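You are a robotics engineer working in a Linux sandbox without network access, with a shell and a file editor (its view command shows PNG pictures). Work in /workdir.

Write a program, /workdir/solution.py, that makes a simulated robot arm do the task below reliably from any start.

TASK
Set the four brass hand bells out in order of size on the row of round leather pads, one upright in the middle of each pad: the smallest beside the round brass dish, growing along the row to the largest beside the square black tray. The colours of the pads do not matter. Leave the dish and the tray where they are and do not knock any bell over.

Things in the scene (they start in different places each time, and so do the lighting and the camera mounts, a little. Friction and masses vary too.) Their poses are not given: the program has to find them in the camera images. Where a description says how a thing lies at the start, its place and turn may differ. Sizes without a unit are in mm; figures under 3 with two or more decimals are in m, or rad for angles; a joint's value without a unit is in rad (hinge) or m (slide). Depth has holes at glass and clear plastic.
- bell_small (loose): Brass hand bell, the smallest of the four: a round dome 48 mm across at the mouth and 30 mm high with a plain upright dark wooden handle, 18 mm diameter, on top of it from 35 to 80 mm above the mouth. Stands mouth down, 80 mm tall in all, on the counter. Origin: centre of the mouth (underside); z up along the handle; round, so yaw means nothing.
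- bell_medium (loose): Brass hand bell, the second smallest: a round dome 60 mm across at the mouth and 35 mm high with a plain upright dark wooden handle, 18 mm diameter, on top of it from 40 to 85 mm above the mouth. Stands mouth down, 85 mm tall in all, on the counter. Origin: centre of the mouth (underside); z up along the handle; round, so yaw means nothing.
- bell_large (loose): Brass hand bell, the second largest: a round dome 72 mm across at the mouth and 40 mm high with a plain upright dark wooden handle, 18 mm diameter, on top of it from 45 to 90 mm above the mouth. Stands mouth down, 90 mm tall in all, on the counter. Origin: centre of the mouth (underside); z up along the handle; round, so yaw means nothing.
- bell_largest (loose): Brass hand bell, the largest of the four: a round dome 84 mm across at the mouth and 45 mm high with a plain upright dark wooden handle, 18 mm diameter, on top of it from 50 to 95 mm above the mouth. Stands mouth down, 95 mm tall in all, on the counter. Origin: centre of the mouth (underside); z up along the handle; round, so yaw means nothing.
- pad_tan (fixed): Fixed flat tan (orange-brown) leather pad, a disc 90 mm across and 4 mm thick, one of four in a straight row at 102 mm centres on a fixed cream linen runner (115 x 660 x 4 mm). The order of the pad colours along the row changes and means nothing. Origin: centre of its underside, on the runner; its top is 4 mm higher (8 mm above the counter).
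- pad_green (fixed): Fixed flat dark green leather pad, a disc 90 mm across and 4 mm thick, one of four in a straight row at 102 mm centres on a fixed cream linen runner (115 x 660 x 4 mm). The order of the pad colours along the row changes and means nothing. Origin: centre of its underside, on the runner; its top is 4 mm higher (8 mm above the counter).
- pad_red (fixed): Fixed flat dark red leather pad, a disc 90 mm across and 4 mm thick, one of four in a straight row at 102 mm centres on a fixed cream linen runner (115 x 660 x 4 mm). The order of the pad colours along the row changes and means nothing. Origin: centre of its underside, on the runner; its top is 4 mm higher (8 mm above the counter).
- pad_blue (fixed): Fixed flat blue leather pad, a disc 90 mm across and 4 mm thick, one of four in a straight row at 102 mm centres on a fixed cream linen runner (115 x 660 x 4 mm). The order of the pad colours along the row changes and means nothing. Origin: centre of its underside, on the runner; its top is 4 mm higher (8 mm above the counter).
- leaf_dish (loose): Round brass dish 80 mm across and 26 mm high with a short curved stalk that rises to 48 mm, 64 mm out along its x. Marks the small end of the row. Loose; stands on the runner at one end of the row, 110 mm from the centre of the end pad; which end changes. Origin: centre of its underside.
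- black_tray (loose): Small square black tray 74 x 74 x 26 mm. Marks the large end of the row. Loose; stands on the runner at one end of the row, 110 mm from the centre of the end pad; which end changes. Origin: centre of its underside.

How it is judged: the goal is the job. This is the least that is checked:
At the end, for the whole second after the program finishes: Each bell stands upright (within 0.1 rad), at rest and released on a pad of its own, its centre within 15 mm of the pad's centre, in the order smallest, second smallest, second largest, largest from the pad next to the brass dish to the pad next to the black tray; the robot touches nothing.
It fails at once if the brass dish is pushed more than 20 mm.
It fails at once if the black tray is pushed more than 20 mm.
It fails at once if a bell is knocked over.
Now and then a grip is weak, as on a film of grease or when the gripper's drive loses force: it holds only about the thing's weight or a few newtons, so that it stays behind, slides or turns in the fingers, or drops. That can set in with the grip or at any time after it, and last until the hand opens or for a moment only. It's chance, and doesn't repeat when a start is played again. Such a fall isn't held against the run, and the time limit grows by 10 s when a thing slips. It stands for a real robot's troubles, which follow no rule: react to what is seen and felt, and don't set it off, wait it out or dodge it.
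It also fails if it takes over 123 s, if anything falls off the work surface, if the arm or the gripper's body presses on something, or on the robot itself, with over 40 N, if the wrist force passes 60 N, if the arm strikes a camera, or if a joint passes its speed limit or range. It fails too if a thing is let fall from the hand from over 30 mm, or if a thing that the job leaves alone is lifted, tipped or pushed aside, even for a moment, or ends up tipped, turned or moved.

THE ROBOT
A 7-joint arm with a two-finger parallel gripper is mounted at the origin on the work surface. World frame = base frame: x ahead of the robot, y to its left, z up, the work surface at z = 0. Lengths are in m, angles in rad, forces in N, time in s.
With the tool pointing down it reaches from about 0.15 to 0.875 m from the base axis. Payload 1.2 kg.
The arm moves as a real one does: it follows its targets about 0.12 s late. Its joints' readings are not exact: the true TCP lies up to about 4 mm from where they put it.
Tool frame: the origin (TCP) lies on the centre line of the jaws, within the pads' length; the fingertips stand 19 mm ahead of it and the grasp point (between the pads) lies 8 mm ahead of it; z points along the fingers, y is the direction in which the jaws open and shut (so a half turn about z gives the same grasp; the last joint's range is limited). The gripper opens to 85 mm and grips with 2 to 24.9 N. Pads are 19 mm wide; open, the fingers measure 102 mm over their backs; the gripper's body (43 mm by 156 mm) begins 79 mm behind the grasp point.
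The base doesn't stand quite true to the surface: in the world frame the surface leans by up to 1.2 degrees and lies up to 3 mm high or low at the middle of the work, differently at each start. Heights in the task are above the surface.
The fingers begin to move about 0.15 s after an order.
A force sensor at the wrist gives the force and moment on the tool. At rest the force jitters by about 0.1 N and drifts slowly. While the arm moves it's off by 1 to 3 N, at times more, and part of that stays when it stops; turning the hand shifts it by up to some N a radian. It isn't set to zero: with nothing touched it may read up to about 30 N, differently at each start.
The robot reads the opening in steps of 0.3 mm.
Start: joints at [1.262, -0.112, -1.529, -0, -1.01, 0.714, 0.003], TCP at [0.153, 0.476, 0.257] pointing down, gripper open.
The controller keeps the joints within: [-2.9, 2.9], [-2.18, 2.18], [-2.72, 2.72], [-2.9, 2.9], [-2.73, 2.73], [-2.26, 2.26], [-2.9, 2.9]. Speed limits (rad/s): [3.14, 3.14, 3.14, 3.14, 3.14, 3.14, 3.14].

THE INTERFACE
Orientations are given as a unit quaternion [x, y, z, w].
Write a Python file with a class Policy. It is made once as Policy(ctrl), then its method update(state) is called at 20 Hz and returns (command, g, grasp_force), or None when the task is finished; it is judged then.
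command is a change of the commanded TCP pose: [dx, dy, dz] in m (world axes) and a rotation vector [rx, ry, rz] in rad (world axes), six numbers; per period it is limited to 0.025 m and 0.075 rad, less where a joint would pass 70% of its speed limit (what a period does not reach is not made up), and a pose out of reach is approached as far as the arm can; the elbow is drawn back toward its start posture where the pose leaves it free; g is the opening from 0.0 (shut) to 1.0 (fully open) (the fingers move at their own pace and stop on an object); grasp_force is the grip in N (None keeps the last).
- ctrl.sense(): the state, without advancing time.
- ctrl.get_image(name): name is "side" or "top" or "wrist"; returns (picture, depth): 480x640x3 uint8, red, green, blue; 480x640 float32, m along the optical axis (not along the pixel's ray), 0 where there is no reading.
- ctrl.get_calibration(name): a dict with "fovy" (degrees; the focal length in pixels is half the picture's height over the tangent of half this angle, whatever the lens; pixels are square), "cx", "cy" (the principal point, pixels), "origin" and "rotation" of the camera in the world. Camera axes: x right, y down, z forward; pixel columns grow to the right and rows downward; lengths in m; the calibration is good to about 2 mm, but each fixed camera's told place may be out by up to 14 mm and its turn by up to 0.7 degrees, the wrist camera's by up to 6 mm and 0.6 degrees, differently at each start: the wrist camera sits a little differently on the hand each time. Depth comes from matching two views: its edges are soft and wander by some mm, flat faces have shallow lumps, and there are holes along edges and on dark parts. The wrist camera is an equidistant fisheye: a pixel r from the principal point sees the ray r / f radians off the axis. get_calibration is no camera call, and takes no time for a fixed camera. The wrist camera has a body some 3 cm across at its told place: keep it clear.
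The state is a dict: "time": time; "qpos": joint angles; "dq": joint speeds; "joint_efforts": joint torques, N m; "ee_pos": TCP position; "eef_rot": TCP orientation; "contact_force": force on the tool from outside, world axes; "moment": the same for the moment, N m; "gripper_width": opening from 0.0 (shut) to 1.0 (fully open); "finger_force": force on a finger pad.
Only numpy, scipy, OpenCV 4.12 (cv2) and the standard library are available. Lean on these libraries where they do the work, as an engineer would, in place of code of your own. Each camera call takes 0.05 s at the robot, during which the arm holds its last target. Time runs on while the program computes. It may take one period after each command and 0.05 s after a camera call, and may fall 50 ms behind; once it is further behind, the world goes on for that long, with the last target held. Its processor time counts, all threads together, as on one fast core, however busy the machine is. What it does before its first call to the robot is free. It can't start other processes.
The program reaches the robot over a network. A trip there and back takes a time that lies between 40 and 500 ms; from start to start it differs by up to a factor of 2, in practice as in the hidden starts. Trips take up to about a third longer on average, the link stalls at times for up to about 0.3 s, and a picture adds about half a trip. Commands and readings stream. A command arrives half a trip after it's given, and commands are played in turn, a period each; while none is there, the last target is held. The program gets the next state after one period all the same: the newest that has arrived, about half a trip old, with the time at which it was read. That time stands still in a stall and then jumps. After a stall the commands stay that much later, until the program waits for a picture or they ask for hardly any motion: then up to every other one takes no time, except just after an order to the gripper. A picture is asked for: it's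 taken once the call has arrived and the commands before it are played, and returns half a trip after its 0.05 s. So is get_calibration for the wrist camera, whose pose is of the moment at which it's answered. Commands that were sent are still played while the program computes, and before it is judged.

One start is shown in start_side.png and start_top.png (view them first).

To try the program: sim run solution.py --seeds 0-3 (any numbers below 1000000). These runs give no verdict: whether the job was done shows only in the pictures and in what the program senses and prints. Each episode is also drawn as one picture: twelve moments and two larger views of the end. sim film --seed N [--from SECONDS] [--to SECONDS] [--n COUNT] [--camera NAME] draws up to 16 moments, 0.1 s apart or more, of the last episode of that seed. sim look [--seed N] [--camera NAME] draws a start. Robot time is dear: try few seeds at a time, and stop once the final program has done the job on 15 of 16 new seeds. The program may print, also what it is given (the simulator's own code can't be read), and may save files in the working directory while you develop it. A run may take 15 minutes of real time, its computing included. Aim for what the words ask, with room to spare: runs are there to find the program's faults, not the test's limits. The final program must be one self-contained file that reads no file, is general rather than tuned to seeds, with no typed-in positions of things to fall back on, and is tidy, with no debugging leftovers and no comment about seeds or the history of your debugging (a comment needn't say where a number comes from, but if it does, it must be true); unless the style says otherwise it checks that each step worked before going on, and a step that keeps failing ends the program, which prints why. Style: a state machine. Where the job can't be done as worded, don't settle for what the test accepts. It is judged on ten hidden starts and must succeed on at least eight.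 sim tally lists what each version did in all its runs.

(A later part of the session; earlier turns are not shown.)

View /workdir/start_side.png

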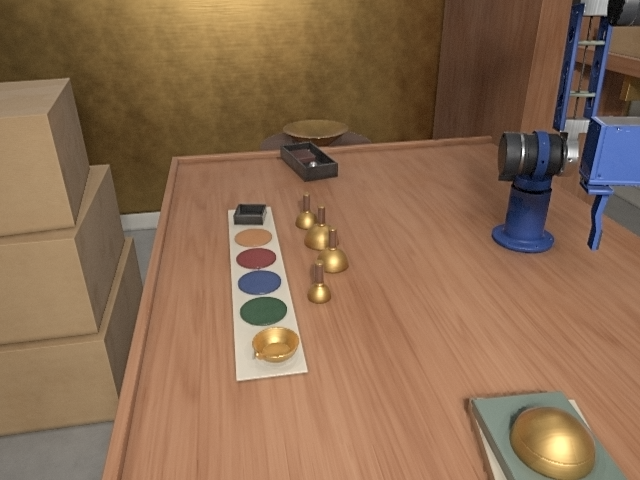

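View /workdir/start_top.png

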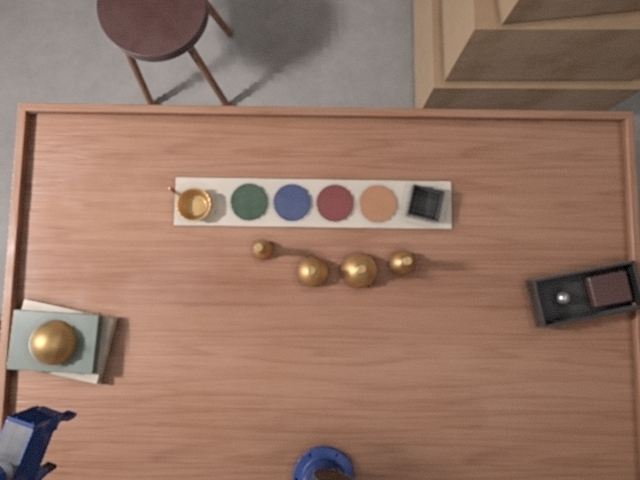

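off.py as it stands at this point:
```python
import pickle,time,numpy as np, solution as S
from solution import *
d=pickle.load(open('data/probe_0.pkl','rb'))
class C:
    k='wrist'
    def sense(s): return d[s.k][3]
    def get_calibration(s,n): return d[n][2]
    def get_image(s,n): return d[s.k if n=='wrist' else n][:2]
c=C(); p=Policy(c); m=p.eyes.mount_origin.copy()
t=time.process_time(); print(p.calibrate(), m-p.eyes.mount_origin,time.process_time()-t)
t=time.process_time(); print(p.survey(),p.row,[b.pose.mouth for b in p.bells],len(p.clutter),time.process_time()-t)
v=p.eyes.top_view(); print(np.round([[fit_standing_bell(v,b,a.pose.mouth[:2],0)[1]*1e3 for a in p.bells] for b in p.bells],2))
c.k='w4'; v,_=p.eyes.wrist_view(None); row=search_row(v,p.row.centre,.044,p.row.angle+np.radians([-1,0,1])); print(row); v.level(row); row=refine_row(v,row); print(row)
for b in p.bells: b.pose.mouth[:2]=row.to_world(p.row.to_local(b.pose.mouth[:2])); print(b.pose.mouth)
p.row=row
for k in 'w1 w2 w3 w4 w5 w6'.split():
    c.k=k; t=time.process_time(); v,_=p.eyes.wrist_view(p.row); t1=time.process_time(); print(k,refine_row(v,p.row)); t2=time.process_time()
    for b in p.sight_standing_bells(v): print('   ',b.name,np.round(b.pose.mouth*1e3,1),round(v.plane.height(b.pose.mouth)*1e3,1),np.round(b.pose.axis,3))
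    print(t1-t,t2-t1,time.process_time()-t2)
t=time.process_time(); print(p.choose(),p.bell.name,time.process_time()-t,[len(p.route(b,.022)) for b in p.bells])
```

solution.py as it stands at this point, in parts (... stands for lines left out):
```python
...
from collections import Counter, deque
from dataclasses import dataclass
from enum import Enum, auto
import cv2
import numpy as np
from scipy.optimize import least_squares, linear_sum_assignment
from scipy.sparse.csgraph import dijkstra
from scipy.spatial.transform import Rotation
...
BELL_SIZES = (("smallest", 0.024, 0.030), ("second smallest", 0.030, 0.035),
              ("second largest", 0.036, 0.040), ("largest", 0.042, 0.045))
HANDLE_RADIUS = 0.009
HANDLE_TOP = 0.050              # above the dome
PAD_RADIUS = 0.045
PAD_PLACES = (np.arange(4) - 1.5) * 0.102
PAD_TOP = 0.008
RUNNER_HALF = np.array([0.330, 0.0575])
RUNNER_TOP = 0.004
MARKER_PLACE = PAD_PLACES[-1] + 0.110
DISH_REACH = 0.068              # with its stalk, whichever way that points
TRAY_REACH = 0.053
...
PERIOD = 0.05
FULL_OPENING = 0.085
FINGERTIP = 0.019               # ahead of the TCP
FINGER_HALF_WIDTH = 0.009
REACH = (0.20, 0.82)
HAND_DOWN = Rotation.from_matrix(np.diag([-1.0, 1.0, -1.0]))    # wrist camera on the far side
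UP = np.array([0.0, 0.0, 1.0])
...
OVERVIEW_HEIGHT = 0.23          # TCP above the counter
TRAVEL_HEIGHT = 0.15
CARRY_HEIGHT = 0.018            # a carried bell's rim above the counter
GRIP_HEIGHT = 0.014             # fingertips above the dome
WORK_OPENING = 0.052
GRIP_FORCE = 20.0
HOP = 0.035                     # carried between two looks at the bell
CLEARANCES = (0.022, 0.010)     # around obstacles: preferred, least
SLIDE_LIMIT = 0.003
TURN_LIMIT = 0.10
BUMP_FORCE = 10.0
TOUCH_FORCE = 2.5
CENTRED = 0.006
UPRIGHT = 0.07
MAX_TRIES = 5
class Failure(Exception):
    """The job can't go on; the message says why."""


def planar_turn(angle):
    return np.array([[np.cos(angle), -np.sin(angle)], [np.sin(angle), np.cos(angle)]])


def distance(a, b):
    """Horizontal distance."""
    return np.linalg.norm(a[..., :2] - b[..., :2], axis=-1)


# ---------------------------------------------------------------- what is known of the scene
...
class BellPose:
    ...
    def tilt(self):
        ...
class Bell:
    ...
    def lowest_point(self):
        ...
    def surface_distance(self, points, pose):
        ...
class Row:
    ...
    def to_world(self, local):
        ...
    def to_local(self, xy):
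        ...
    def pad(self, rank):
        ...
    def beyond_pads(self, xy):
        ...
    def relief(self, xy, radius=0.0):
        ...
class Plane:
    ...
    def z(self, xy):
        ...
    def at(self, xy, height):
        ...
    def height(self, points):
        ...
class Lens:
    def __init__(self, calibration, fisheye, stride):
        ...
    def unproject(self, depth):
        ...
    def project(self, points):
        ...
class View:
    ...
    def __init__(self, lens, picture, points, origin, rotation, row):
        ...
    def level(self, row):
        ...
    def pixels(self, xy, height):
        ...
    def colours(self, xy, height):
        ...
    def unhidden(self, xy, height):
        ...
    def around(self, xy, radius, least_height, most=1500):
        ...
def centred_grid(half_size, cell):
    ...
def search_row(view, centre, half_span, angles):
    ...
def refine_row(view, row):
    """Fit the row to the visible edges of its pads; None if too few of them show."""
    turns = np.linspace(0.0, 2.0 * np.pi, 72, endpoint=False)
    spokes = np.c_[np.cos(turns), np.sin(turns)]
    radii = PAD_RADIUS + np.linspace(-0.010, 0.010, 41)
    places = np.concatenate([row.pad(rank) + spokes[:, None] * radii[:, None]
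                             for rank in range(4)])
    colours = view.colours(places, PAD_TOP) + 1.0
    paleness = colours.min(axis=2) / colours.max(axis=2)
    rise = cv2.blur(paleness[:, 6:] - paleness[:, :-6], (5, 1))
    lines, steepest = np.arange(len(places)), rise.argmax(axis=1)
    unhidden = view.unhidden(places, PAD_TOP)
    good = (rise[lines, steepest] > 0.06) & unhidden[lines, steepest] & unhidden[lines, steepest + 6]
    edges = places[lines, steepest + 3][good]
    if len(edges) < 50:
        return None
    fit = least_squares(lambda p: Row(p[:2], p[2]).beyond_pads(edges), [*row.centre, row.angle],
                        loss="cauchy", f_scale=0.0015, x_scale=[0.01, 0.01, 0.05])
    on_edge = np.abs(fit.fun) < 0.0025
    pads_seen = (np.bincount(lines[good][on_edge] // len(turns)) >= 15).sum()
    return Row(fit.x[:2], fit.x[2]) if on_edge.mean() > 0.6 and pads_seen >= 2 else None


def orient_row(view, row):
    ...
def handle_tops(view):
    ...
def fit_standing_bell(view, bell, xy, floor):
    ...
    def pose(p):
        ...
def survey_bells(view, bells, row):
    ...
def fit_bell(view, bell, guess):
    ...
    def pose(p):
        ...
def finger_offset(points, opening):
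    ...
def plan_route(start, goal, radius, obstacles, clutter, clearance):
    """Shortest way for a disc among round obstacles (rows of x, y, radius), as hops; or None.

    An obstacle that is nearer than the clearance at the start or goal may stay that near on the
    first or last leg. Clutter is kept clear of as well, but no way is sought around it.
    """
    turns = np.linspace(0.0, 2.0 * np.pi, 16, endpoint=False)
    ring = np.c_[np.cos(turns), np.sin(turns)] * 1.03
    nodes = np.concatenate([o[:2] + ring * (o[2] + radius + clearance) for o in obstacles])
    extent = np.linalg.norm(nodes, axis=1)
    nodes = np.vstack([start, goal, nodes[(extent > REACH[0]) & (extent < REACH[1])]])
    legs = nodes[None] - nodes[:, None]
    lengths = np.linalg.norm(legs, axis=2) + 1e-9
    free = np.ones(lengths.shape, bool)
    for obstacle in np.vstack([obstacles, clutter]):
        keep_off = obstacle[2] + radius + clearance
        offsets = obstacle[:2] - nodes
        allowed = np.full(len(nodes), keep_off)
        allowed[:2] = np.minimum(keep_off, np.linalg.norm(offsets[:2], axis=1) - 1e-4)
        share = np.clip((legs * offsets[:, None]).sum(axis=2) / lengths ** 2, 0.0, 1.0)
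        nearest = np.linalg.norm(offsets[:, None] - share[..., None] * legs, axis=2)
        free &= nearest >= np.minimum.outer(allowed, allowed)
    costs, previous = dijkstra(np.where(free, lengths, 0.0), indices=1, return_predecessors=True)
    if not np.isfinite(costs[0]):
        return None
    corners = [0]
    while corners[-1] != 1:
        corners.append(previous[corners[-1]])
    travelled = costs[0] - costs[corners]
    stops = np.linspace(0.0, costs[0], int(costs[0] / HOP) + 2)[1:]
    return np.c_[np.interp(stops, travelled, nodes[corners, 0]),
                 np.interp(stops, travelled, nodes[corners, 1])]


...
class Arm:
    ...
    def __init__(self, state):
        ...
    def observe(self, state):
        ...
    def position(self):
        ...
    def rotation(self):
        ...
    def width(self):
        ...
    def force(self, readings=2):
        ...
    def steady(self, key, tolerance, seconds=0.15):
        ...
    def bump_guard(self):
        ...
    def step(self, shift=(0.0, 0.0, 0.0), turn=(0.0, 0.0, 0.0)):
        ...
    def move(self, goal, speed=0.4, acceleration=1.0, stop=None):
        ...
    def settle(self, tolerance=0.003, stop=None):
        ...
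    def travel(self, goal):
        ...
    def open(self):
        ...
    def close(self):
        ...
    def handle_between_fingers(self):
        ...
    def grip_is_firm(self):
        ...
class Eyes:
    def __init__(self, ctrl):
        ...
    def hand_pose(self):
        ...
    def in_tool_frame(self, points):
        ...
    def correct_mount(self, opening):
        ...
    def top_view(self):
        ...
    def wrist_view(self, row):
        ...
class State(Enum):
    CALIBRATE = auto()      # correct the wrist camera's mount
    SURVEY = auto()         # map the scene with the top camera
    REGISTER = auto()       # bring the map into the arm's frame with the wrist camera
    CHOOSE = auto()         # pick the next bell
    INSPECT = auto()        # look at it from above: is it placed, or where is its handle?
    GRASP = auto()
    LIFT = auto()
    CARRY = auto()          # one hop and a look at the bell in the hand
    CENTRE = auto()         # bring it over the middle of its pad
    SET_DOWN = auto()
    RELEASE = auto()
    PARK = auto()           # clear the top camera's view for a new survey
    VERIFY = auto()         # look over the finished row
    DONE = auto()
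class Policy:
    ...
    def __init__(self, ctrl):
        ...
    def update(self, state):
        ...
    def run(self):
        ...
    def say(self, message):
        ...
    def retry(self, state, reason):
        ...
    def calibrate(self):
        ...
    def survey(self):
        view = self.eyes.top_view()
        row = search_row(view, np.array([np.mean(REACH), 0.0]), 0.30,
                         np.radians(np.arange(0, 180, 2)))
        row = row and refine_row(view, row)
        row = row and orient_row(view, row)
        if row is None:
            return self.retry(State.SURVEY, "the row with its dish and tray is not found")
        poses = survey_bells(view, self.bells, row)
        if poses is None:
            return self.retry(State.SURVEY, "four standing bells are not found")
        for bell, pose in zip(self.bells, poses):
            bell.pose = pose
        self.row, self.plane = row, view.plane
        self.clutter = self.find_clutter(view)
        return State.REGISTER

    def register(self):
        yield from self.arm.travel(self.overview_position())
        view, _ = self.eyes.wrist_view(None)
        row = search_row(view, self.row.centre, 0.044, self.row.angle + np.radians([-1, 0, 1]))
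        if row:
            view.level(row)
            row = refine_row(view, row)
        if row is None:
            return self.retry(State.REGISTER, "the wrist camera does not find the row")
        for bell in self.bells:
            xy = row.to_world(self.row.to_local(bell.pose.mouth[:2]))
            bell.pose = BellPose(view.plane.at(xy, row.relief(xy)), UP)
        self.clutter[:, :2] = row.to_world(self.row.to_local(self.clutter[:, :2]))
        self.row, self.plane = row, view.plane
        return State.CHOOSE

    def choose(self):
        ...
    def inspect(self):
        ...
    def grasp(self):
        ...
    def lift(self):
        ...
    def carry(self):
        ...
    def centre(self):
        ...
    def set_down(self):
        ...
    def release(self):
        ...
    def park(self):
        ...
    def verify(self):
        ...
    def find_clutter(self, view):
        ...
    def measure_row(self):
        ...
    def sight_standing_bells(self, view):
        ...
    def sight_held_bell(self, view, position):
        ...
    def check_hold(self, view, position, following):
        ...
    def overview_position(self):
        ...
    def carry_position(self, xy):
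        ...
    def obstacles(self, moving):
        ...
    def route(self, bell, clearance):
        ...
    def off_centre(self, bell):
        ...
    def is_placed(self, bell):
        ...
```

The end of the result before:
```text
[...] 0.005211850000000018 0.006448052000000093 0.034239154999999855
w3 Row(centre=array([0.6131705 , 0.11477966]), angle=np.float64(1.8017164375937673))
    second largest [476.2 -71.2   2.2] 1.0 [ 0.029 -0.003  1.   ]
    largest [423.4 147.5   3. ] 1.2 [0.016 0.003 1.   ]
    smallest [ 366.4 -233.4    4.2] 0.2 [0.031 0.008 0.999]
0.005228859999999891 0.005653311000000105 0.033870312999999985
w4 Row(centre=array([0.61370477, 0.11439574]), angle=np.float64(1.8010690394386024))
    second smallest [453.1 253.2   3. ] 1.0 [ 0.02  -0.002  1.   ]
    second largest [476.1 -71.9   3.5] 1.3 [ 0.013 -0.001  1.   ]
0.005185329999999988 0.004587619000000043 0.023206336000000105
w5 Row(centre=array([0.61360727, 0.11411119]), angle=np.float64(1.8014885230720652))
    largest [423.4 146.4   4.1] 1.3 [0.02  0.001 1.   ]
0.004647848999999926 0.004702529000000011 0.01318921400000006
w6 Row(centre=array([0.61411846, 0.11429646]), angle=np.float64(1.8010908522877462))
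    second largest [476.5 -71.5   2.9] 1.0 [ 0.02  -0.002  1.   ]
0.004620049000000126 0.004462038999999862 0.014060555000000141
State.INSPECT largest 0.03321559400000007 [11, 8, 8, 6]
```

```bash
cd /workdir; cat > devtail.py <<'E'

import pickle, os
_P=Policy
class _C:
    def __init__(s,c,d): s.c=c; s.d=d
    def sense(s): return s.c.sense()
    def get_calibration(s,n): r=s.c.get_calibration(n); s.d['cal_'+n]=(r,s.c.sense()); return r
    def get_image(s,n):
        r=s.c.get_image(n); s.d['im'].append((n,r,s.c.sense())); return r
class Policy(_P):
    def __init__(s,ctrl):
        s.d={'im':[],'log':[]}; s.cur=''
        super().__init__(_C(ctrl,s.d)); s.m0=s.eyes.mount_origin.copy()
        for st in State:
            n=st.name.lower()
            if hasattr(s,n): setattr(s,n,s.wrap(n,getattr(s,n)))
    def wrap(s,n,f):
        def g():
            if n!=s.cur and VERBOSE: s.say('> '+n)
            s.cur=n; return f()
        return g
    def sight_held_bell(s,v,p):
        r=super().sight_held_bell(v,p); b=s.bell
        s.d.setdefault('held',[]).append((r,(s.hang-s.grasp_hang)*1e3,b.pose.tilt,v.plane.height(b.lowest_point())*1e3,s.cur))
        if VERBOSE or not r or abs(s.hang-s.grasp_hang)[2]>.002: s.say(f'   held {r} d={np.round((s.hang-s.grasp_hang)*1e3,1)} tilt={b.pose.tilt:.3f} rim={v.plane.height(b.lowest_point())*1e3:.1f} w={s.arm.width*1e3:.1f} ff={s.arm.state["finger_force"]:.1f} off={s.off_centre(b)*1e3:.1f}')
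        return r
    def update(s,st):
        o=super().update(st); o=s.inject(o); s.d['log'].append((s.cur,st,s.arm.target,o))
        if o is None:
            fn='data/run_%d.pkl'%len(os.listdir('data')); print(fn,'mount',np.round((s.m0-s.eyes.mount_origin)*1e3,1)); pickle.dump(s.d,open(fn,'wb'))
        return o
    def inject(s,o): return o
E
(cat solution.py devtail.py; echo VERBOSE=True) > dev.py; sim run dev.py --seeds 0
```

```text
seed 0: stopped at 63.58 s: the program stopped with an error, or used up its computing time (63.58 s, 1.31 s of it while the program computed)
  peaks (forces smoothed over 0.04 s; joint_speed as a share of its limit): {'wrist_N': 7.35, 'joint_speed': 0.3}
  printed:
    Traceback (most recent call last):
      File "/workdir/dev.py", line 880, in update
        fn='data/run_%d.pkl'%len(os.listdir('data')); print(fn,'mount',np.round((s.m0-s.eyes.mount_origin)*1e3,1)); pickle.dump(s.d,open(fn,'wb'))
                                                                                                                    ~~~~~~~~~~~^^^^^^^^^^^^^^^^^^^
    OSError: [Errno 27] File too large
       0.0 s  > calibrate
       0.0 s  > survey
       0.0 s  the row with its dish and tray is not found
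       0.0 s  the row with its dish and tray is not found
       0.0 s  > register
       6.6 s  > choose
       6.6 s  > inspect
       8.4 s  > grasp
      10.5 s  > lift
      11.4 s     held True d=[ 0.1 -0.5  0.3] tilt=0.017 rim=17.6 w=17.5 ff=20.0 off=200.9
      11.4 s  > carry
      12.0 s     held True d=[ 0.4 -0.5  0.3] tilt=0.014 rim=18.8 w=17.5 ff=20.0 off=165.1
      12.7 s     held True d=[ 0.7 -0.4  0.3] tilt=0.011 rim=17.6 w=17.5 ff=20.0 off=131.8
      13.3 s     held True d=[ 0.4 -0.5  0.3] tilt=0.013 rim=17.8 w=17.5 ff=20.0 off=98.9
      14.0 s     held True d=[ 0.7 -0.5  0.1] tilt=0.010 rim=17.9 w=17.5 ff=20.0 off=64.4
      14.6 s     held True d=[ 0.6 -0.4  0.3] tilt=0.015 rim=18.0 w=17.5 ff=20.0 off=31.8
      15.2 s  > centre
      15.7 s     held True d=[ 0.1 -0.5  0.3] tilt=0.016 rim=17.9 w=17.5 ff=20.0 off=3.5
      16.0 s  > set_down
      16.1 s     held True d=[ 0.4 -0.5  0.3] tilt=0.015 rim=18.0 w=17.5 ff=20.0 off=0.6
      17.2 s  > release
      18.5 s  > inspect
      19.0 s  the second largest bell stands 1.5 mm from its pad's centre
      19.0 s  > choose
      19.0 s  > inspect
      21.2 s  > grasp
      23.5 s  > lift
      24.4 s     held True d=[ 0.1 -0.8  0.3] tilt=0.013 rim=17.9 w=17.5 ff=20.0 off=204.6
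      24.4 s  > carry
      25.1 s     held True d=[ 0.7 -0.6  0.3] tilt=0.013 rim=18.7 w=17.5 ff=20.0 off=167.4
      25.8 s     held True d=[-0.1 -0.5  0.2] tilt=0.019 rim=17.0 w=17.5 ff=20.0 off=136.0
      26.6 s     held True d=[ 0.5 -0.8  0.2] tilt=0.011 rim=17.8 w=17.5 ff=20.0 off=100.4
      27.2 s     held True d=[ 0.3 -0.7  0.2] tilt=0.016 rim=17.9 w=17.5 ff=20.0 off=66.6
      28.1 s     held True d=[ 0.5 -0.8  0.2] tilt=0.010 rim=17.7 w=17.5 ff=20.0 off=32.4
      28.8 s  > centre
      29.4 s     held True d=[ 0.1 -0.7  0.1] tilt=0.014 rim=17.8 w=17.5 ff=20.0 off=3.3
      29.8 s  > set_down
      29.8 s     held True d=[ 0.1 -0.8  0.2] tilt=0.017 rim=17.8 w=17.5 ff=20.0 off=0.9
      31.1 s  > release
      32.5 s  > inspect
      33.0 s  the second smallest bell stands 1.8 mm from its pad's centre
      33.0 s  > choose
      33.0 s  > inspect
      34.7 s  > grasp
      36.9 s  > lift
      37.8 s     held True d=[ 0.1 -0.5  0.5] tilt=0.012 rim=17.8 w=17.5 ff=20.0 off=283.2
      37.8 s  > carry
      38.4 s     held True d=[ 0.3 -0.6  0.4] tilt=0.013 rim=18.4 w=17.5 ff=20.0 off=249.9
      39.1 s     held True d=[ 0.3 -0.9  0.5] tilt=0.012 rim=17.7 w=17.5 ff=20.0 off=217.3
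      39.9 s     held True d=[ 0.5 -0.6  0.4] tilt=0.010 rim=17.6 w=17.5 ff=20.0 off=187.1
      40.5 s     held True d=[ 0.5 -0.6  0.3] tilt=0.014 rim=17.7 w=17.5 ff=20.0 off=155.8
      41.1 s     held True d=[ 0.5 -0.6  0.3] tilt=0.014 rim=17.8 w=17.5 ff=20.0 off=125.4
      41.8 s     held True d=[ 0.4 -0.6  0.4] tilt=0.013 rim=17.9 w=17.5 ff=20.0 off=93.6
      42.4 s     held True d=[ 0.3 -0.7  0.3] tilt=0.012 rim=17.7 w=17.5 ff=20.0 off=62.1
      43.0 s     held True d=[ 0.4 -0.7  0.4] tilt=0.012 rim=17.7 w=17.5 ff=20.0 off=30.8
      43.7 s  > centre
      44.4 s     held True d=[ 0.2 -0.6  0.3] tilt=0.014 rim=17.8 w=17.5 ff=20.0 off=3.4
      44.7 s  > set_down
      44.7 s     held True d=[ 0.1 -0.5  0.4] tilt=0.015 rim=17.6 w=17.5 ff=20.0 off=0.3
      46.0 s  > release
      47.3 s  > inspect
      47.8 s  the smallest bell stands 1.8 mm from its pad's centre
      47.8 s  > choose
      47.8 s  > inspect
      50.2 s  > grasp
      52.3 s  > lift
      53.2 s     held True d=[-0.6 -0.9  0.4] tilt=0.016 rim=17.9 w=17.5 ff=20.0 off=232.2
      53.2 s  > carry
      53.9 s     held True d=[-0.2 -0.7  0.5] tilt=0.013 rim=19.8 w=17.5 ff=20.0 off=196.0
      54.5 s     held True d=[-0.4 -1.1  0.4] tilt=0.011 rim=17.3 w=17.5 ff=20.0 off=161.7
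      55.1 s     held True d=[-0.5 -0.9  0.5] tilt=0.013 rim=17.7 w=17.5 ff=20.0 off=129.6
      55.8 s     held True d=[-0.5 -0.9  0.4] tilt=0.009 rim=18.0 w=17.5 ff=20.0 off=96.9
      56.4 s     held True d=[-0.3 -1.   0.3] tilt=0.011 rim=17.7 w=17.5 ff=20.0 off=64.9
      57.1 s     held True d=[-0.4 -0.9  0.4] tilt=0.011 rim=17.8 w=17.5 ff=20.0 off=32.9
      57.8 s  > centre
      58.5 s     held True d=[-0.6 -0.9  0.4] tilt=0.013 rim=17.2 w=17.5 ff=20.0 off=3.2
      58.8 s  > set_down
      58.9 s     held True d=[-0.5 -0.8  0.3] tilt=0.013 rim=17.2 w=17.5 ff=20.0 off=1.8
      60.1 s  > release
      61.3 s  > inspect
      61.7 s  the largest bell stands 1.3 mm from its pad's centre
      61.7 s  > choose
      61.7 s  > verify
      63.4 s  done: from the dish to the tray the bells stand 2.1, 1.5, 1.9, 1.5 mm off centre
    data/run_1.pkl mount [ 4.1 -1.   0. ]
seed 0 drawn, picture: /workdir/pics/film_2_0.png
1 run
```

```bash
cd /workdir; rm data/run_1.pkl; wc -l solution.py; mkdir -p st; cat > snap.py <<'E'
import pickle,os
class Policy:
    def __init__(s,c):
        d={}
        for n in('top','wrist'):
            im,dp=c.get_image(n); d[n]=(im,dp,c.get_calibration(n),c.sense())
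        pickle.dump(d,open('st/%d_%d.pkl'%(int(d['top'][2]['fovy']*1e4),os.getpid()),'wb'))
    def update(s,st): return None
E
sim run snap.py --seeds 0-15 | tail -4; ls st | wc -l
```

View /workdir/pics/film_2_0.png

```text
850 solution.py
  peaks (forces smoothed over 0.04 s; joint_speed as a share of its limit): {'wrist_N': 0.14, 'joint_speed': 0.0}
seed 15: ran (1.82 s)
  peaks (forces smoothed over 0.04 s; joint_speed as a share of its limit): {'wrist_N': 0.19, 'joint_speed': 0.0}
16 run
16
```

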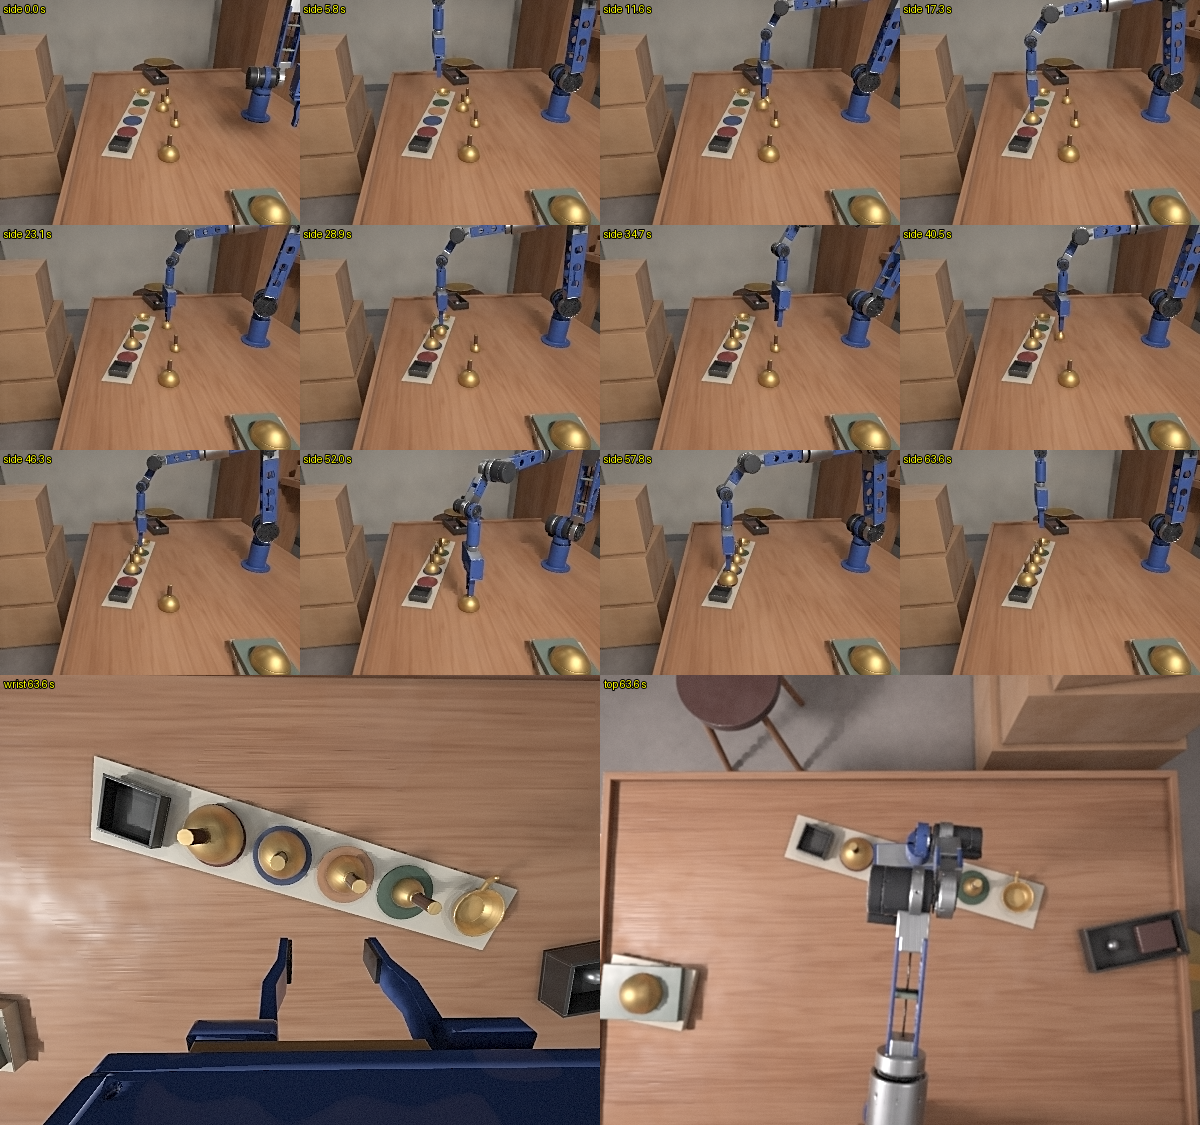

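```bash
cd /workdir; cat > off2.py <<'E'
import pickle,time,glob,numpy as np, solution as S
from solution import *
ls=S.least_squares; last={}
def spy(*a,**k): r=ls(*a,**k); last['r']=r; return r
S.least_squares=spy
mm=cv2.minMaxLoc; sc=[]
def spy2(x): r=mm(x); sc.append(r[1]); return r
cv2.minMaxLoc=spy2
tiles=[]
for fn in sorted(glob.glob('st/*')):
    d=pickle.load(open(fn,'rb'))
    class C:
        def sense(s): return d['wrist'][3]
        def get_calibration(s,n): return d[n][2]
        def get_image(s,n): return d[n][:2]
    p=Policy(C()); m=p.eyes.mount_origin.copy(); p.calibrate()
    v=p.eyes.top_view(); sc.clear()
    r0=search_row(v,np.array([.51,0]),.3,np.radians(np.arange(0,180,2))); s=np.array(sc); k=s.argmax()
    r1=refine_row(v,r0); f=last['r'].fun
    r=r1 or r0
    br=[np.median(np.subtract(*np.moveaxis(v.colours(r.to_world(centred_grid((.022,.022),.002)+[e,0]),.015)[...,::2],-1,0))) for e in(-.263,.263)]
    print(fn[3:9],'mount',np.round((m-p.eyes.mount_origin)[:2]*1e3,1),'score %.2f/%.2f'%(s[k],np.roll(s,-k)[8:-8].max()),r1 is not None,len(f),'in %.2f'%(abs(f)<.0025).mean(),'med %.1f'%(np.median(f)*1e3),br,np.round(r.centre,2),round(np.degrees(r.angle)))
    p.row=orient_row(v,r); po=survey_bells(v,p.bells,p.row)
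    if po is None: print('   NO BELLS'); continue
    for b,q in zip(p.bells,po): b.pose=q
    M=np.array([[fit_standing_bell(v,b,a.pose.mouth[:2],0)[1]*1e3 for a in p.bells] for b in p.bells])
    import itertools; c=sorted(M[range(4),list(q)].sum() for q in itertools.permutations(range(4)))
    p.clutter=p.find_clutter(v)
    g=min(distance(a.pose.mouth,b.pose.mouth)-a.radius-b.radius for a in p.bells for b in p.bells if a is not b)
    n=[]
    img=v.picture[...,::-1].copy()
    for i in range(4):
        p.choose(); b=p.bell; h=p.route(b,.022); cl=22
        if h is None: h=p.route(b,.01); cl=10
        n.append((b.rank,len(h),cl)); px=v.pixels(np.vstack([b.pose.mouth[:2],h]),0).astype(np.int32); cv2.polylines(img,[px],False,(0,255,0),1); cv2.putText(img,str(b.rank),tuple(px[0].tolist()),0,.6,(255,255,255),2)
        b.pose=BellPose(v.plane.at(p.row.pad(b.rank),.008),UP); b.placed=True
    for q in v.pixels(p.clutter[:,:2],0): cv2.circle(img,tuple(q.astype(int).tolist()),7,(0,0,255))
    tiles.append(img[100:380,80:560])
    print('    tops',len(handle_tops(v)),'misfit',np.round(np.diag(M),1),'margin %.1f'%(c[1]-c[0]),'gap %.0f'%(g*1e3),n)
cv2.imwrite('m.png',np.vstack([np.hstack(tiles[i:i+4]) for i in range(0,len(tiles)-3,4)]))
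E
OMP_NUM_THREADS=1 OPENBLAS_NUM_THREADS=1 python3 off2.py
```

View /workdir/m.png

```text
516702 mount [ 4.3 -1. ] score 0.74/0.28 True 213 in 0.61 med -1.7 [np.float32(75.0), np.float32(3.0)] [ 0.61 -0.06] 73
    tops 6 misfit [1.8 1.8 1.7 1.7] margin 1.9 gap 31 [(2, 6, 22), (1, 6, 22), (3, 8, 22), (0, 9, 22)]
516702 mount [3.3 4.8] score 0.72/0.26 True 208 in 0.76 med -1.5 [np.float32(79.0), np.float32(3.0)] [0.61 0.14] 102
    tops 7 misfit [2.  2.  1.7 1.9] margin 1.5 gap 38 [(3, 6, 22), (1, 8, 22), (2, 8, 22), (0, 10, 22)]
516702 mount [0.6 0.7] score 0.77/0.27 True 211 in 0.68 med -1.6 [np.float32(68.0), np.float32(3.0)] [ 0.61 -0.03] 91
    tops 6 misfit [2.3 1.9 1.9 1.7] margin 1.0 gap 49 [(0, 5, 22), (3, 5, 22), (2, 6, 22), (1, 11, 22)]
516702 mount [5.8 0.1] score 0.74/0.28 True 211 in 0.65 med -1.6 [np.float32(2.0), np.float32(89.0)] [0.62 0.06] 90
    tops 6 misfit [2.  2.  1.8 2. ] margin 1.6 gap 67 [(0, 7, 22), (2, 7, 22), (1, 12, 22), (3, 13, 22)]
516702 mount [-0.1  0.9] score 0.72/0.31 False 211 in 0.56 med -2.1 [np.float32(3.0), np.float32(85.0)] [0.63 0.08] 106
    tops 5 misfit [2.1 2.  1.9 2. ] margin 2.0 gap 45 [(2, 6, 22), (1, 10, 22), (0, 12, 22), (3, 27, 22)]
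516702 mount [-3.  -0.6] score 0.63/0.26 False 213 in 0.56 med -2.0 [np.float32(62.0), np.float32(3.0)] [0.63 0.14] 88
    tops 6 misfit [1.9 1.7 1.8 1.6] margin 1.9 gap 59 [(0, 7, 22), (3, 9, 22), (1, 8, 22), (2, 13, 22)]
516702 mount [ 1.1 -0.9] score 0.72/0.28 True 210 in 0.69 med -1.3 [np.float32(9.0), np.float32(58.0)] [ 0.67 -0.07] 87
    tops 5 misfit [1.8 1.7 1.9 1.7] margin 2.1 gap 33 [(0, 6, 22), (1, 6, 22), (3, 8, 22), (2, 13, 22)]
516702 mount [0.6 2.8] score 0.77/0.27 False 210 in 0.59 med -1.9 [np.float32(75.0), np.float32(3.0)] [0.63 0.03] 86
    tops 4 misfit [1.9 1.9 1.9 1.7] margin 2.1 gap 50 [(0, 5, 22), (3, 5, 22), (1, 6, 22), (2, 10, 22)]
516702 mount [2.8 3.3] score 0.75/0.29 True 214 in 0.70 med -0.8 [np.float32(63.0), np.float32(3.0)] [0.63 0.08] 96
    tops 5 misfit [1.9 2.  1.9 1.7] margin 2.0 gap 60 [(0, 9, 22), (1, 9, 22), (3, 9, 22), (2, 11, 22)]
516702 mount [ 1.1 -1.6] score 0.73/0.28 True 207 in 0.64 med -1.7 [np.float32(68.0), np.float32(6.0)] [0.67 0.02] 86
    tops 5 misfit [2.1 2.1 1.8 1.7] margin 1.5 gap 30 [(0, 4, 22), (3, 7, 22), (1, 9, 22), (2, 13, 22)]
516702 mount [4.4 4.7] score 0.78/0.27 True 207 in 0.67 med -1.2 [np.float32(2.0), np.float32(79.0)] [ 0.65 -0.04] 90
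    tops 6 misfit [1.9 2.  1.9 1.8] margin 2.2 gap 37 [(0, 5, 22), (1, 5, 22), (2, 6, 22), (3, 17, 22)]
516702 mount [ 5.6 -0.7] score 0.68/0.25 True 211 in 0.66 med -1.4 [np.float32(65.0), np.float32(5.0)] [0.53 0.09] 105
    tops 5 misfit [2.1 2.  1.8 1.9] margin 1.3 gap 32 [(2, 5, 22), (0, 6, 22), (1, 9, 22), (3, 10, 10)]
516702 mount [-1.   1.6] score 0.77/0.28 True 210 in 0.70 med -1.7 [np.float32(2.0), np.float32(91.0)] [0.61 0.04] 85
    tops 4 misfit [1.8 1.9 1.9 1.7] margin 1.9 gap 54 [(3, 4, 22), (0, 6, 22), (1, 6, 22), (2, 8, 22)]
516702 mount [ 1.1 -2. ] score 0.66/0.25 True 151 in 0.87 med -0.9 [np.float32(9.0), np.float32(78.0)] [0.63 0.15] 110
    tops 7 misfit [2.  1.9 1.9 1.8] margin 2.3 gap 30 [(2, 6, 22), (3, 7, 22), (0, 9, 22), (1, 10, 22)]
516702 mount [ 3.5 -0.4] score 0.74/0.27 True 209 in 0.69 med -1.3 [np.float32(2.0), np.float32(96.0)] [0.69 0.02] 96
    tops 6 misfit [2.  1.9 2.  1.9] margin 1.9 gap 95 [(1, 7, 22), (0, 9, 22), (2, 11, 22), (3, 13, 22)]
516702 mount [0.  6.4] score 0.68/0.25 True 128 in 0.99 med -0.8 [np.float32(11.0), np.float32(98.0)] [0.65 0.11] 96
    tops 6 misfit [2.1 2.1 1.8 2. ] margin 1.5 gap 91 [(2, 4, 22), (3, 11, 22), (0, 12, 22), (1, 13, 22)]
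```

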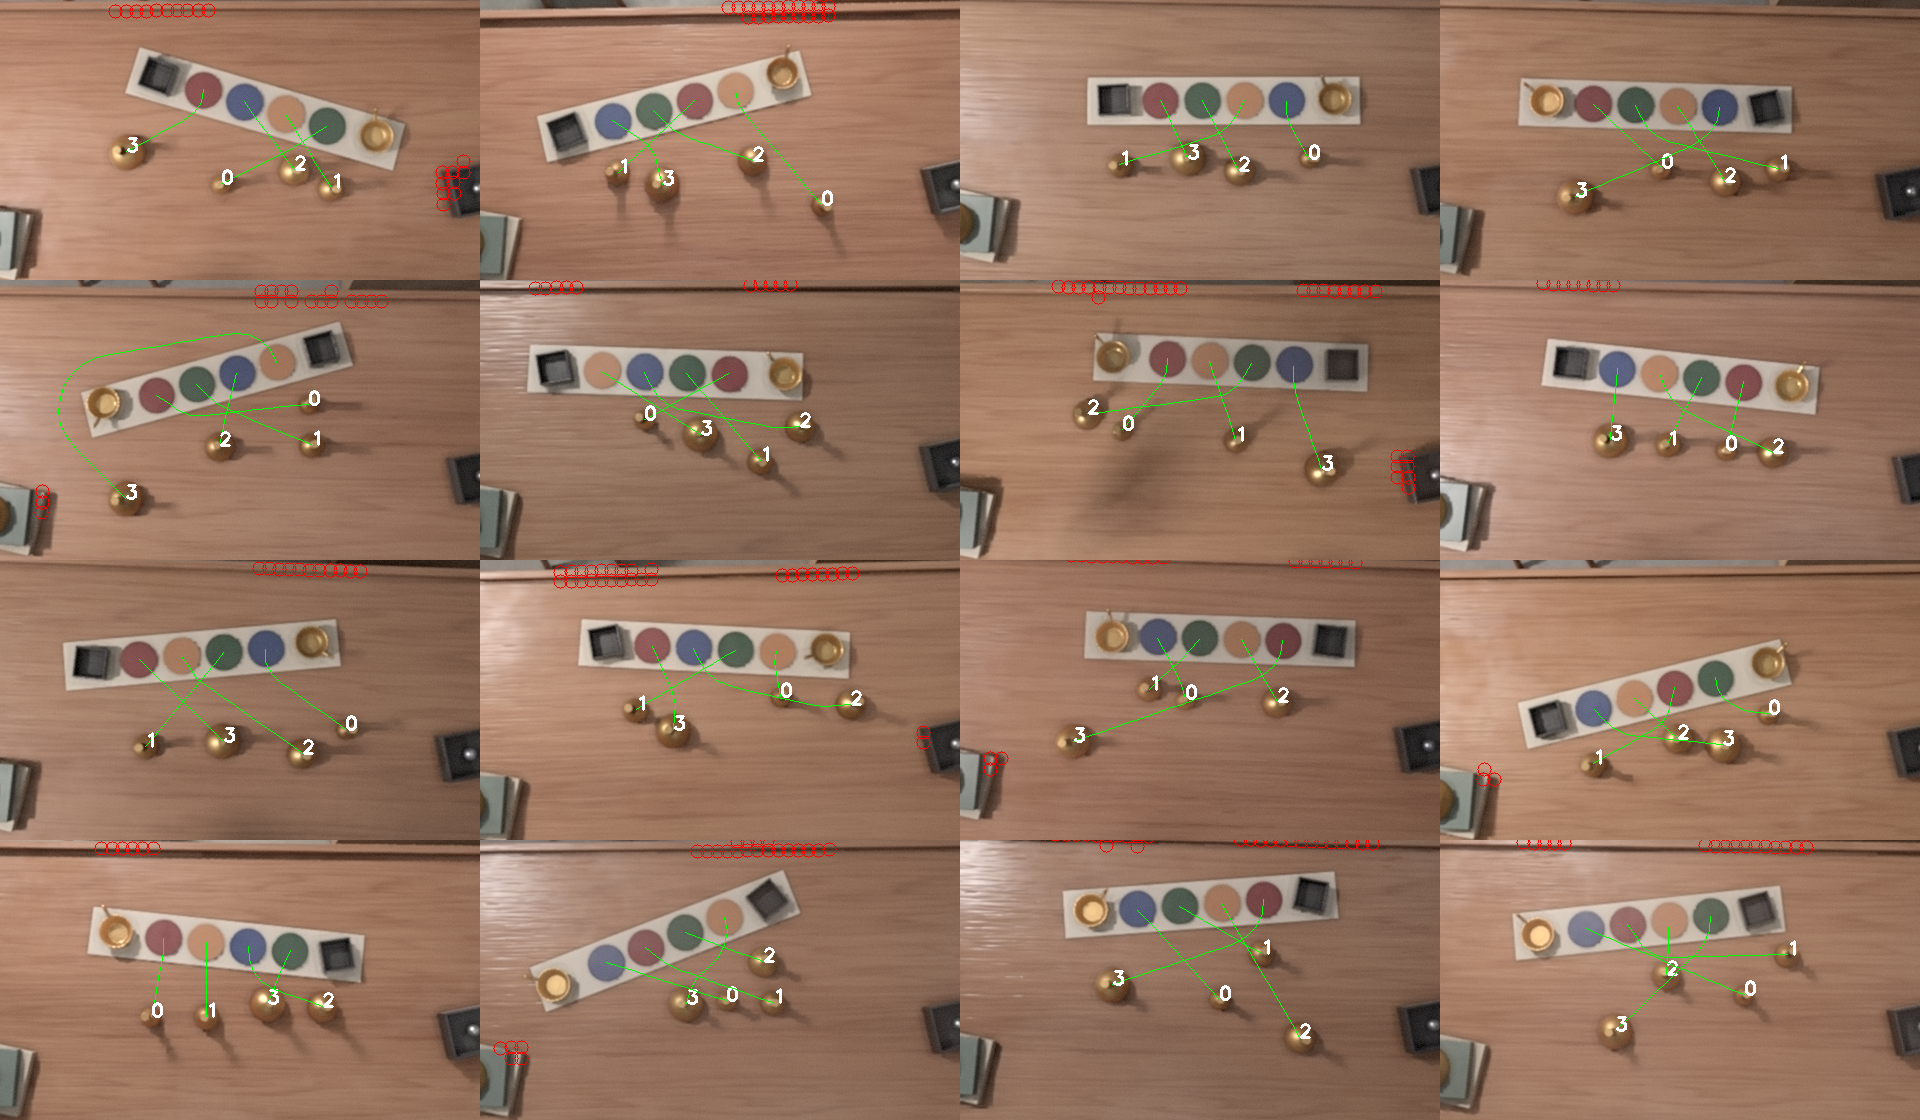

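```bash
cd /workdir; python3 - <<'E'
s=open('solution.py').read()
s=s.replace('''    colours = view.colours(places, PAD_TOP) + 1.0
    paleness = colours.min(axis=2) / colours.max(axis=2)
    rise = cv2.blur(paleness[:, 6:] - paleness[:, :-6], (5, 1))
''','''    paleness = view.colours(places, PAD_TOP).min(axis=2) + 1.0
    paleness /= paleness.max(axis=1, keepdims=True)
    rise = cv2.blur(paleness[:, 6:] - paleness[:, :-6], (5, 1))
''')
s=s.replace('''    turns = np.linspace(0.0, 2.0 * np.pi, 72, endpoint=False)
    spokes = np.c_[np.cos(turns), np.sin(turns)]
''','''    spokes = unit_circle(72)
''').replace("// len(turns))","// len(spokes))")
s=s.replace('''def distance(a, b):''','''def unit_circle(count):
    turns = np.linspace(0.0, 2.0 * np.pi, count, endpoint=False)
    return np.c_[np.cos(turns), np.sin(turns)]


def distance(a, b):''')
s=s.replace('''    turns = np.linspace(0.0, 2.0 * np.pi, 16, endpoint=False)
    ring = np.c_[np.cos(turns), np.sin(turns)] * 1.03
    nodes = np.concatenate([o[:2] + ring * (o[2] + radius + clearance) for o in obstacles])
''','''    rings = [o[:2] + unit_circle(16) * 1.03 * (o[2] + radius + clearance) for o in obstacles]
    nodes = np.concatenate(rings + [end + unit_circle(32) * 0.06 for end in (start, goal)])
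''').replace("axis=1) - 1e-4)","axis=1) - 0.001)")
s=s.replace("        row = row and refine_row(view, row)\n        row = row and orient_row(view, row)\n","        row = row and orient_row(view, refine_row(view, row) or row)\n")
s=s.replace("np.radians([-1, 0, 1]))","np.radians(range(-2, 3)))")
open('solution.py','w').write(s)
E
export OMP_NUM_THREADS=1 OPENBLAS_NUM_THREADS=1; python3 off2.py | sed 's/np.float32//g'; python3 off.py | grep -E "Row|INSPECT"
```

```text
516702 mount [ 4.3 -1. ] score 0.74/0.28 True 284 in 0.99 med -0.6 [(75.0), (3.0)] [ 0.61 -0.06] 73
    tops 6 misfit [1.8 1.8 1.7 1.7] margin 1.9 gap 31 [(2, 6, 22), (1, 6, 22), (3, 7, 22), (0, 9, 22)]
516702 mount [3.3 4.8] score 0.72/0.26 True 283 in 1.00 med -0.3 [(79.0), (4.0)] [0.61 0.14] 103
    tops 7 misfit [2.  2.  1.7 1.9] margin 1.5 gap 38 [(3, 6, 22), (1, 8, 22), (2, 8, 22), (0, 10, 22)]
516702 mount [0.6 0.7] score 0.77/0.27 True 284 in 0.98 med -0.5 [(67.0), (3.0)] [ 0.61 -0.03] 91
    tops 6 misfit [2.3 1.9 1.9 1.7] margin 1.0 gap 49 [(0, 5, 22), (3, 5, 22), (2, 6, 22), (1, 11, 22)]
516702 mount [5.8 0.1] score 0.74/0.28 True 283 in 0.98 med -0.3 [(2.0), (89.0)] [0.62 0.06] 89
    tops 6 misfit [2.  2.  1.8 2. ] margin 1.6 gap 67 [(0, 7, 22), (2, 7, 22), (1, 12, 22), (3, 13, 22)]
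516702 mount [-0.1  0.9] score 0.72/0.31 True 285 in 0.99 med -0.6 [(3.0), (84.0)] [0.63 0.08] 106
    tops 5 misfit [2.1 2.  1.9 2. ] margin 2.0 gap 45 [(2, 6, 22), (1, 10, 22), (0, 12, 22), (3, 16, 22)]
516702 mount [-3.  -0.6] score 0.63/0.26 True 284 in 1.00 med -0.4 [(63.0), (3.0)] [0.64 0.13] 87
    tops 6 misfit [1.9 1.7 1.8 1.6] margin 1.9 gap 59 [(0, 7, 22), (3, 9, 22), (1, 8, 22), (2, 13, 22)]
516702 mount [ 1.1 -0.9] score 0.72/0.28 True 284 in 0.99 med -0.4 [(9.0), (58.0)] [ 0.67 -0.07] 88
    tops 5 misfit [1.8 1.7 1.9 1.7] margin 2.1 gap 33 [(0, 6, 22), (1, 6, 22), (3, 8, 22), (2, 13, 22)]
516702 mount [0.6 2.8] score 0.77/0.27 True 282 in 0.99 med -0.5 [(74.0), (3.0)] [0.63 0.03] 86
    tops 4 misfit [1.9 1.9 1.9 1.7] margin 2.1 gap 50 [(0, 5, 22), (3, 5, 22), (1, 6, 22), (2, 10, 22)]
516702 mount [2.8 3.3] score 0.75/0.29 True 285 in 0.98 med -0.4 [(64.0), (3.0)] [0.63 0.08] 96
    tops 5 misfit [1.9 2.  1.9 1.7] margin 2.0 gap 60 [(0, 9, 22), (1, 9, 22), (3, 9, 22), (2, 11, 22)]
516702 mount [ 1.1 -1.6] score 0.73/0.28 True 281 in 0.99 med -0.5 [(69.0), (6.0)] [0.67 0.02] 85
    tops 5 misfit [2.1 2.1 1.8 1.7] margin 1.5 gap 30 [(0, 4, 22), (3, 7, 22), (1, 9, 22), (2, 13, 22)]
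516702 mount [4.4 4.7] score 0.78/0.27 True 284 in 0.98 med -0.5 [(2.0), (80.0)] [ 0.65 -0.05] 89
    tops 6 misfit [1.9 2.  1.9 1.8] margin 2.2 gap 37 [(0, 5, 22), (1, 5, 22), (2, 6, 22), (3, 17, 22)]
516702 mount [ 5.6 -0.7] score 0.68/0.25 True 281 in 0.98 med -0.5 [(65.0), (5.0)] [0.53 0.09] 103
    tops 5 misfit [2.1 2.  1.8 1.9] margin 1.3 gap 32 [(2, 5, 22), (0, 6, 22), (1, 9, 22), (3, 11, 22)]
516702 mount [-1.   1.6] score 0.77/0.28 True 283 in 0.97 med -0.3 [(2.0), (91.0)] [0.61 0.04] 84
    tops 4 misfit [1.8 1.9 1.9 1.7] margin 1.9 gap 54 [(3, 4, 22), (0, 6, 22), (1, 6, 22), (2, 8, 22)]
516702 mount [ 1.1 -2. ] score 0.66/0.25 True 287 in 1.00 med -0.3 [(9.0), (80.0)] [0.63 0.15] 111
    tops 7 misfit [2.  1.9 1.9 1.8] margin 2.3 gap 30 [(2, 6, 22), (3, 7, 22), (0, 9, 22), (1, 10, 22)]
516702 mount [ 3.5 -0.4] score 0.74/0.27 True 282 in 0.99 med -0.3 [(2.0), (96.0)] [0.69 0.02] 96
    tops 6 misfit [2.  1.9 2.  1.9] margin 1.9 gap 95 [(1, 7, 22), (0, 9, 22), (2, 11, 22), (3, 13, 22)]
516702 mount [0.  6.4] score 0.68/0.25 True 286 in 0.99 med -0.3 [(11.0), (98.0)] [0.65 0.11] 97
    tops 6 misfit [2.1 2.1 1.8 2. ] margin 1.5 gap 91 [(2, 4, 22), (3, 11, 22), (0, 12, 22), (1, 13, 22)]
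State.REGISTER Row(centre=array([0.60539843, 0.13577609]), angle=np.float64(1.7997194780617636)) [array([ 0.36044782, -0.21350092, -0.00298946]), array([ 4.47041841e-01,  2.73088834e-01, -2.97040283e-04]), array([ 0.47027276, -0.05010244, -0.00368834]), array([ 0.41678559,  0.16724936, -0.00065594])] 20 0.440612509
Row(centre=array([0.61474037, 0.11330993]), angle=np.float64(1.7997194780617636))
Row(centre=array([0.61314926, 0.11414171]), angle=np.float64(1.799478538871361))
w1 Row(centre=array([0.61038917, 0.11410797]), angle=np.float64(1.8013804948969698))
w2 Row(centre=array([0.61000657, 0.11466835]), angle=np.float64(1.778975622016175))
w3 Row(centre=array([0.61002811, 0.1136105 ]), angle=np.float64(1.7936747871659109))
w4 Row(centre=array([0.61309538, 0.11414165]), angle=np.float64(1.7993502307826046))
w5 Row(centre=array([0.61285555, 0.11384162]), angle=np.float64(1.79985328251166))
w6 Row(centre=array([0.61343892, 0.11401526]), angle=np.float64(1.7984419862159218))
State.INSPECT largest 0.09531329300000002 [11, 8, 8, 6]
```

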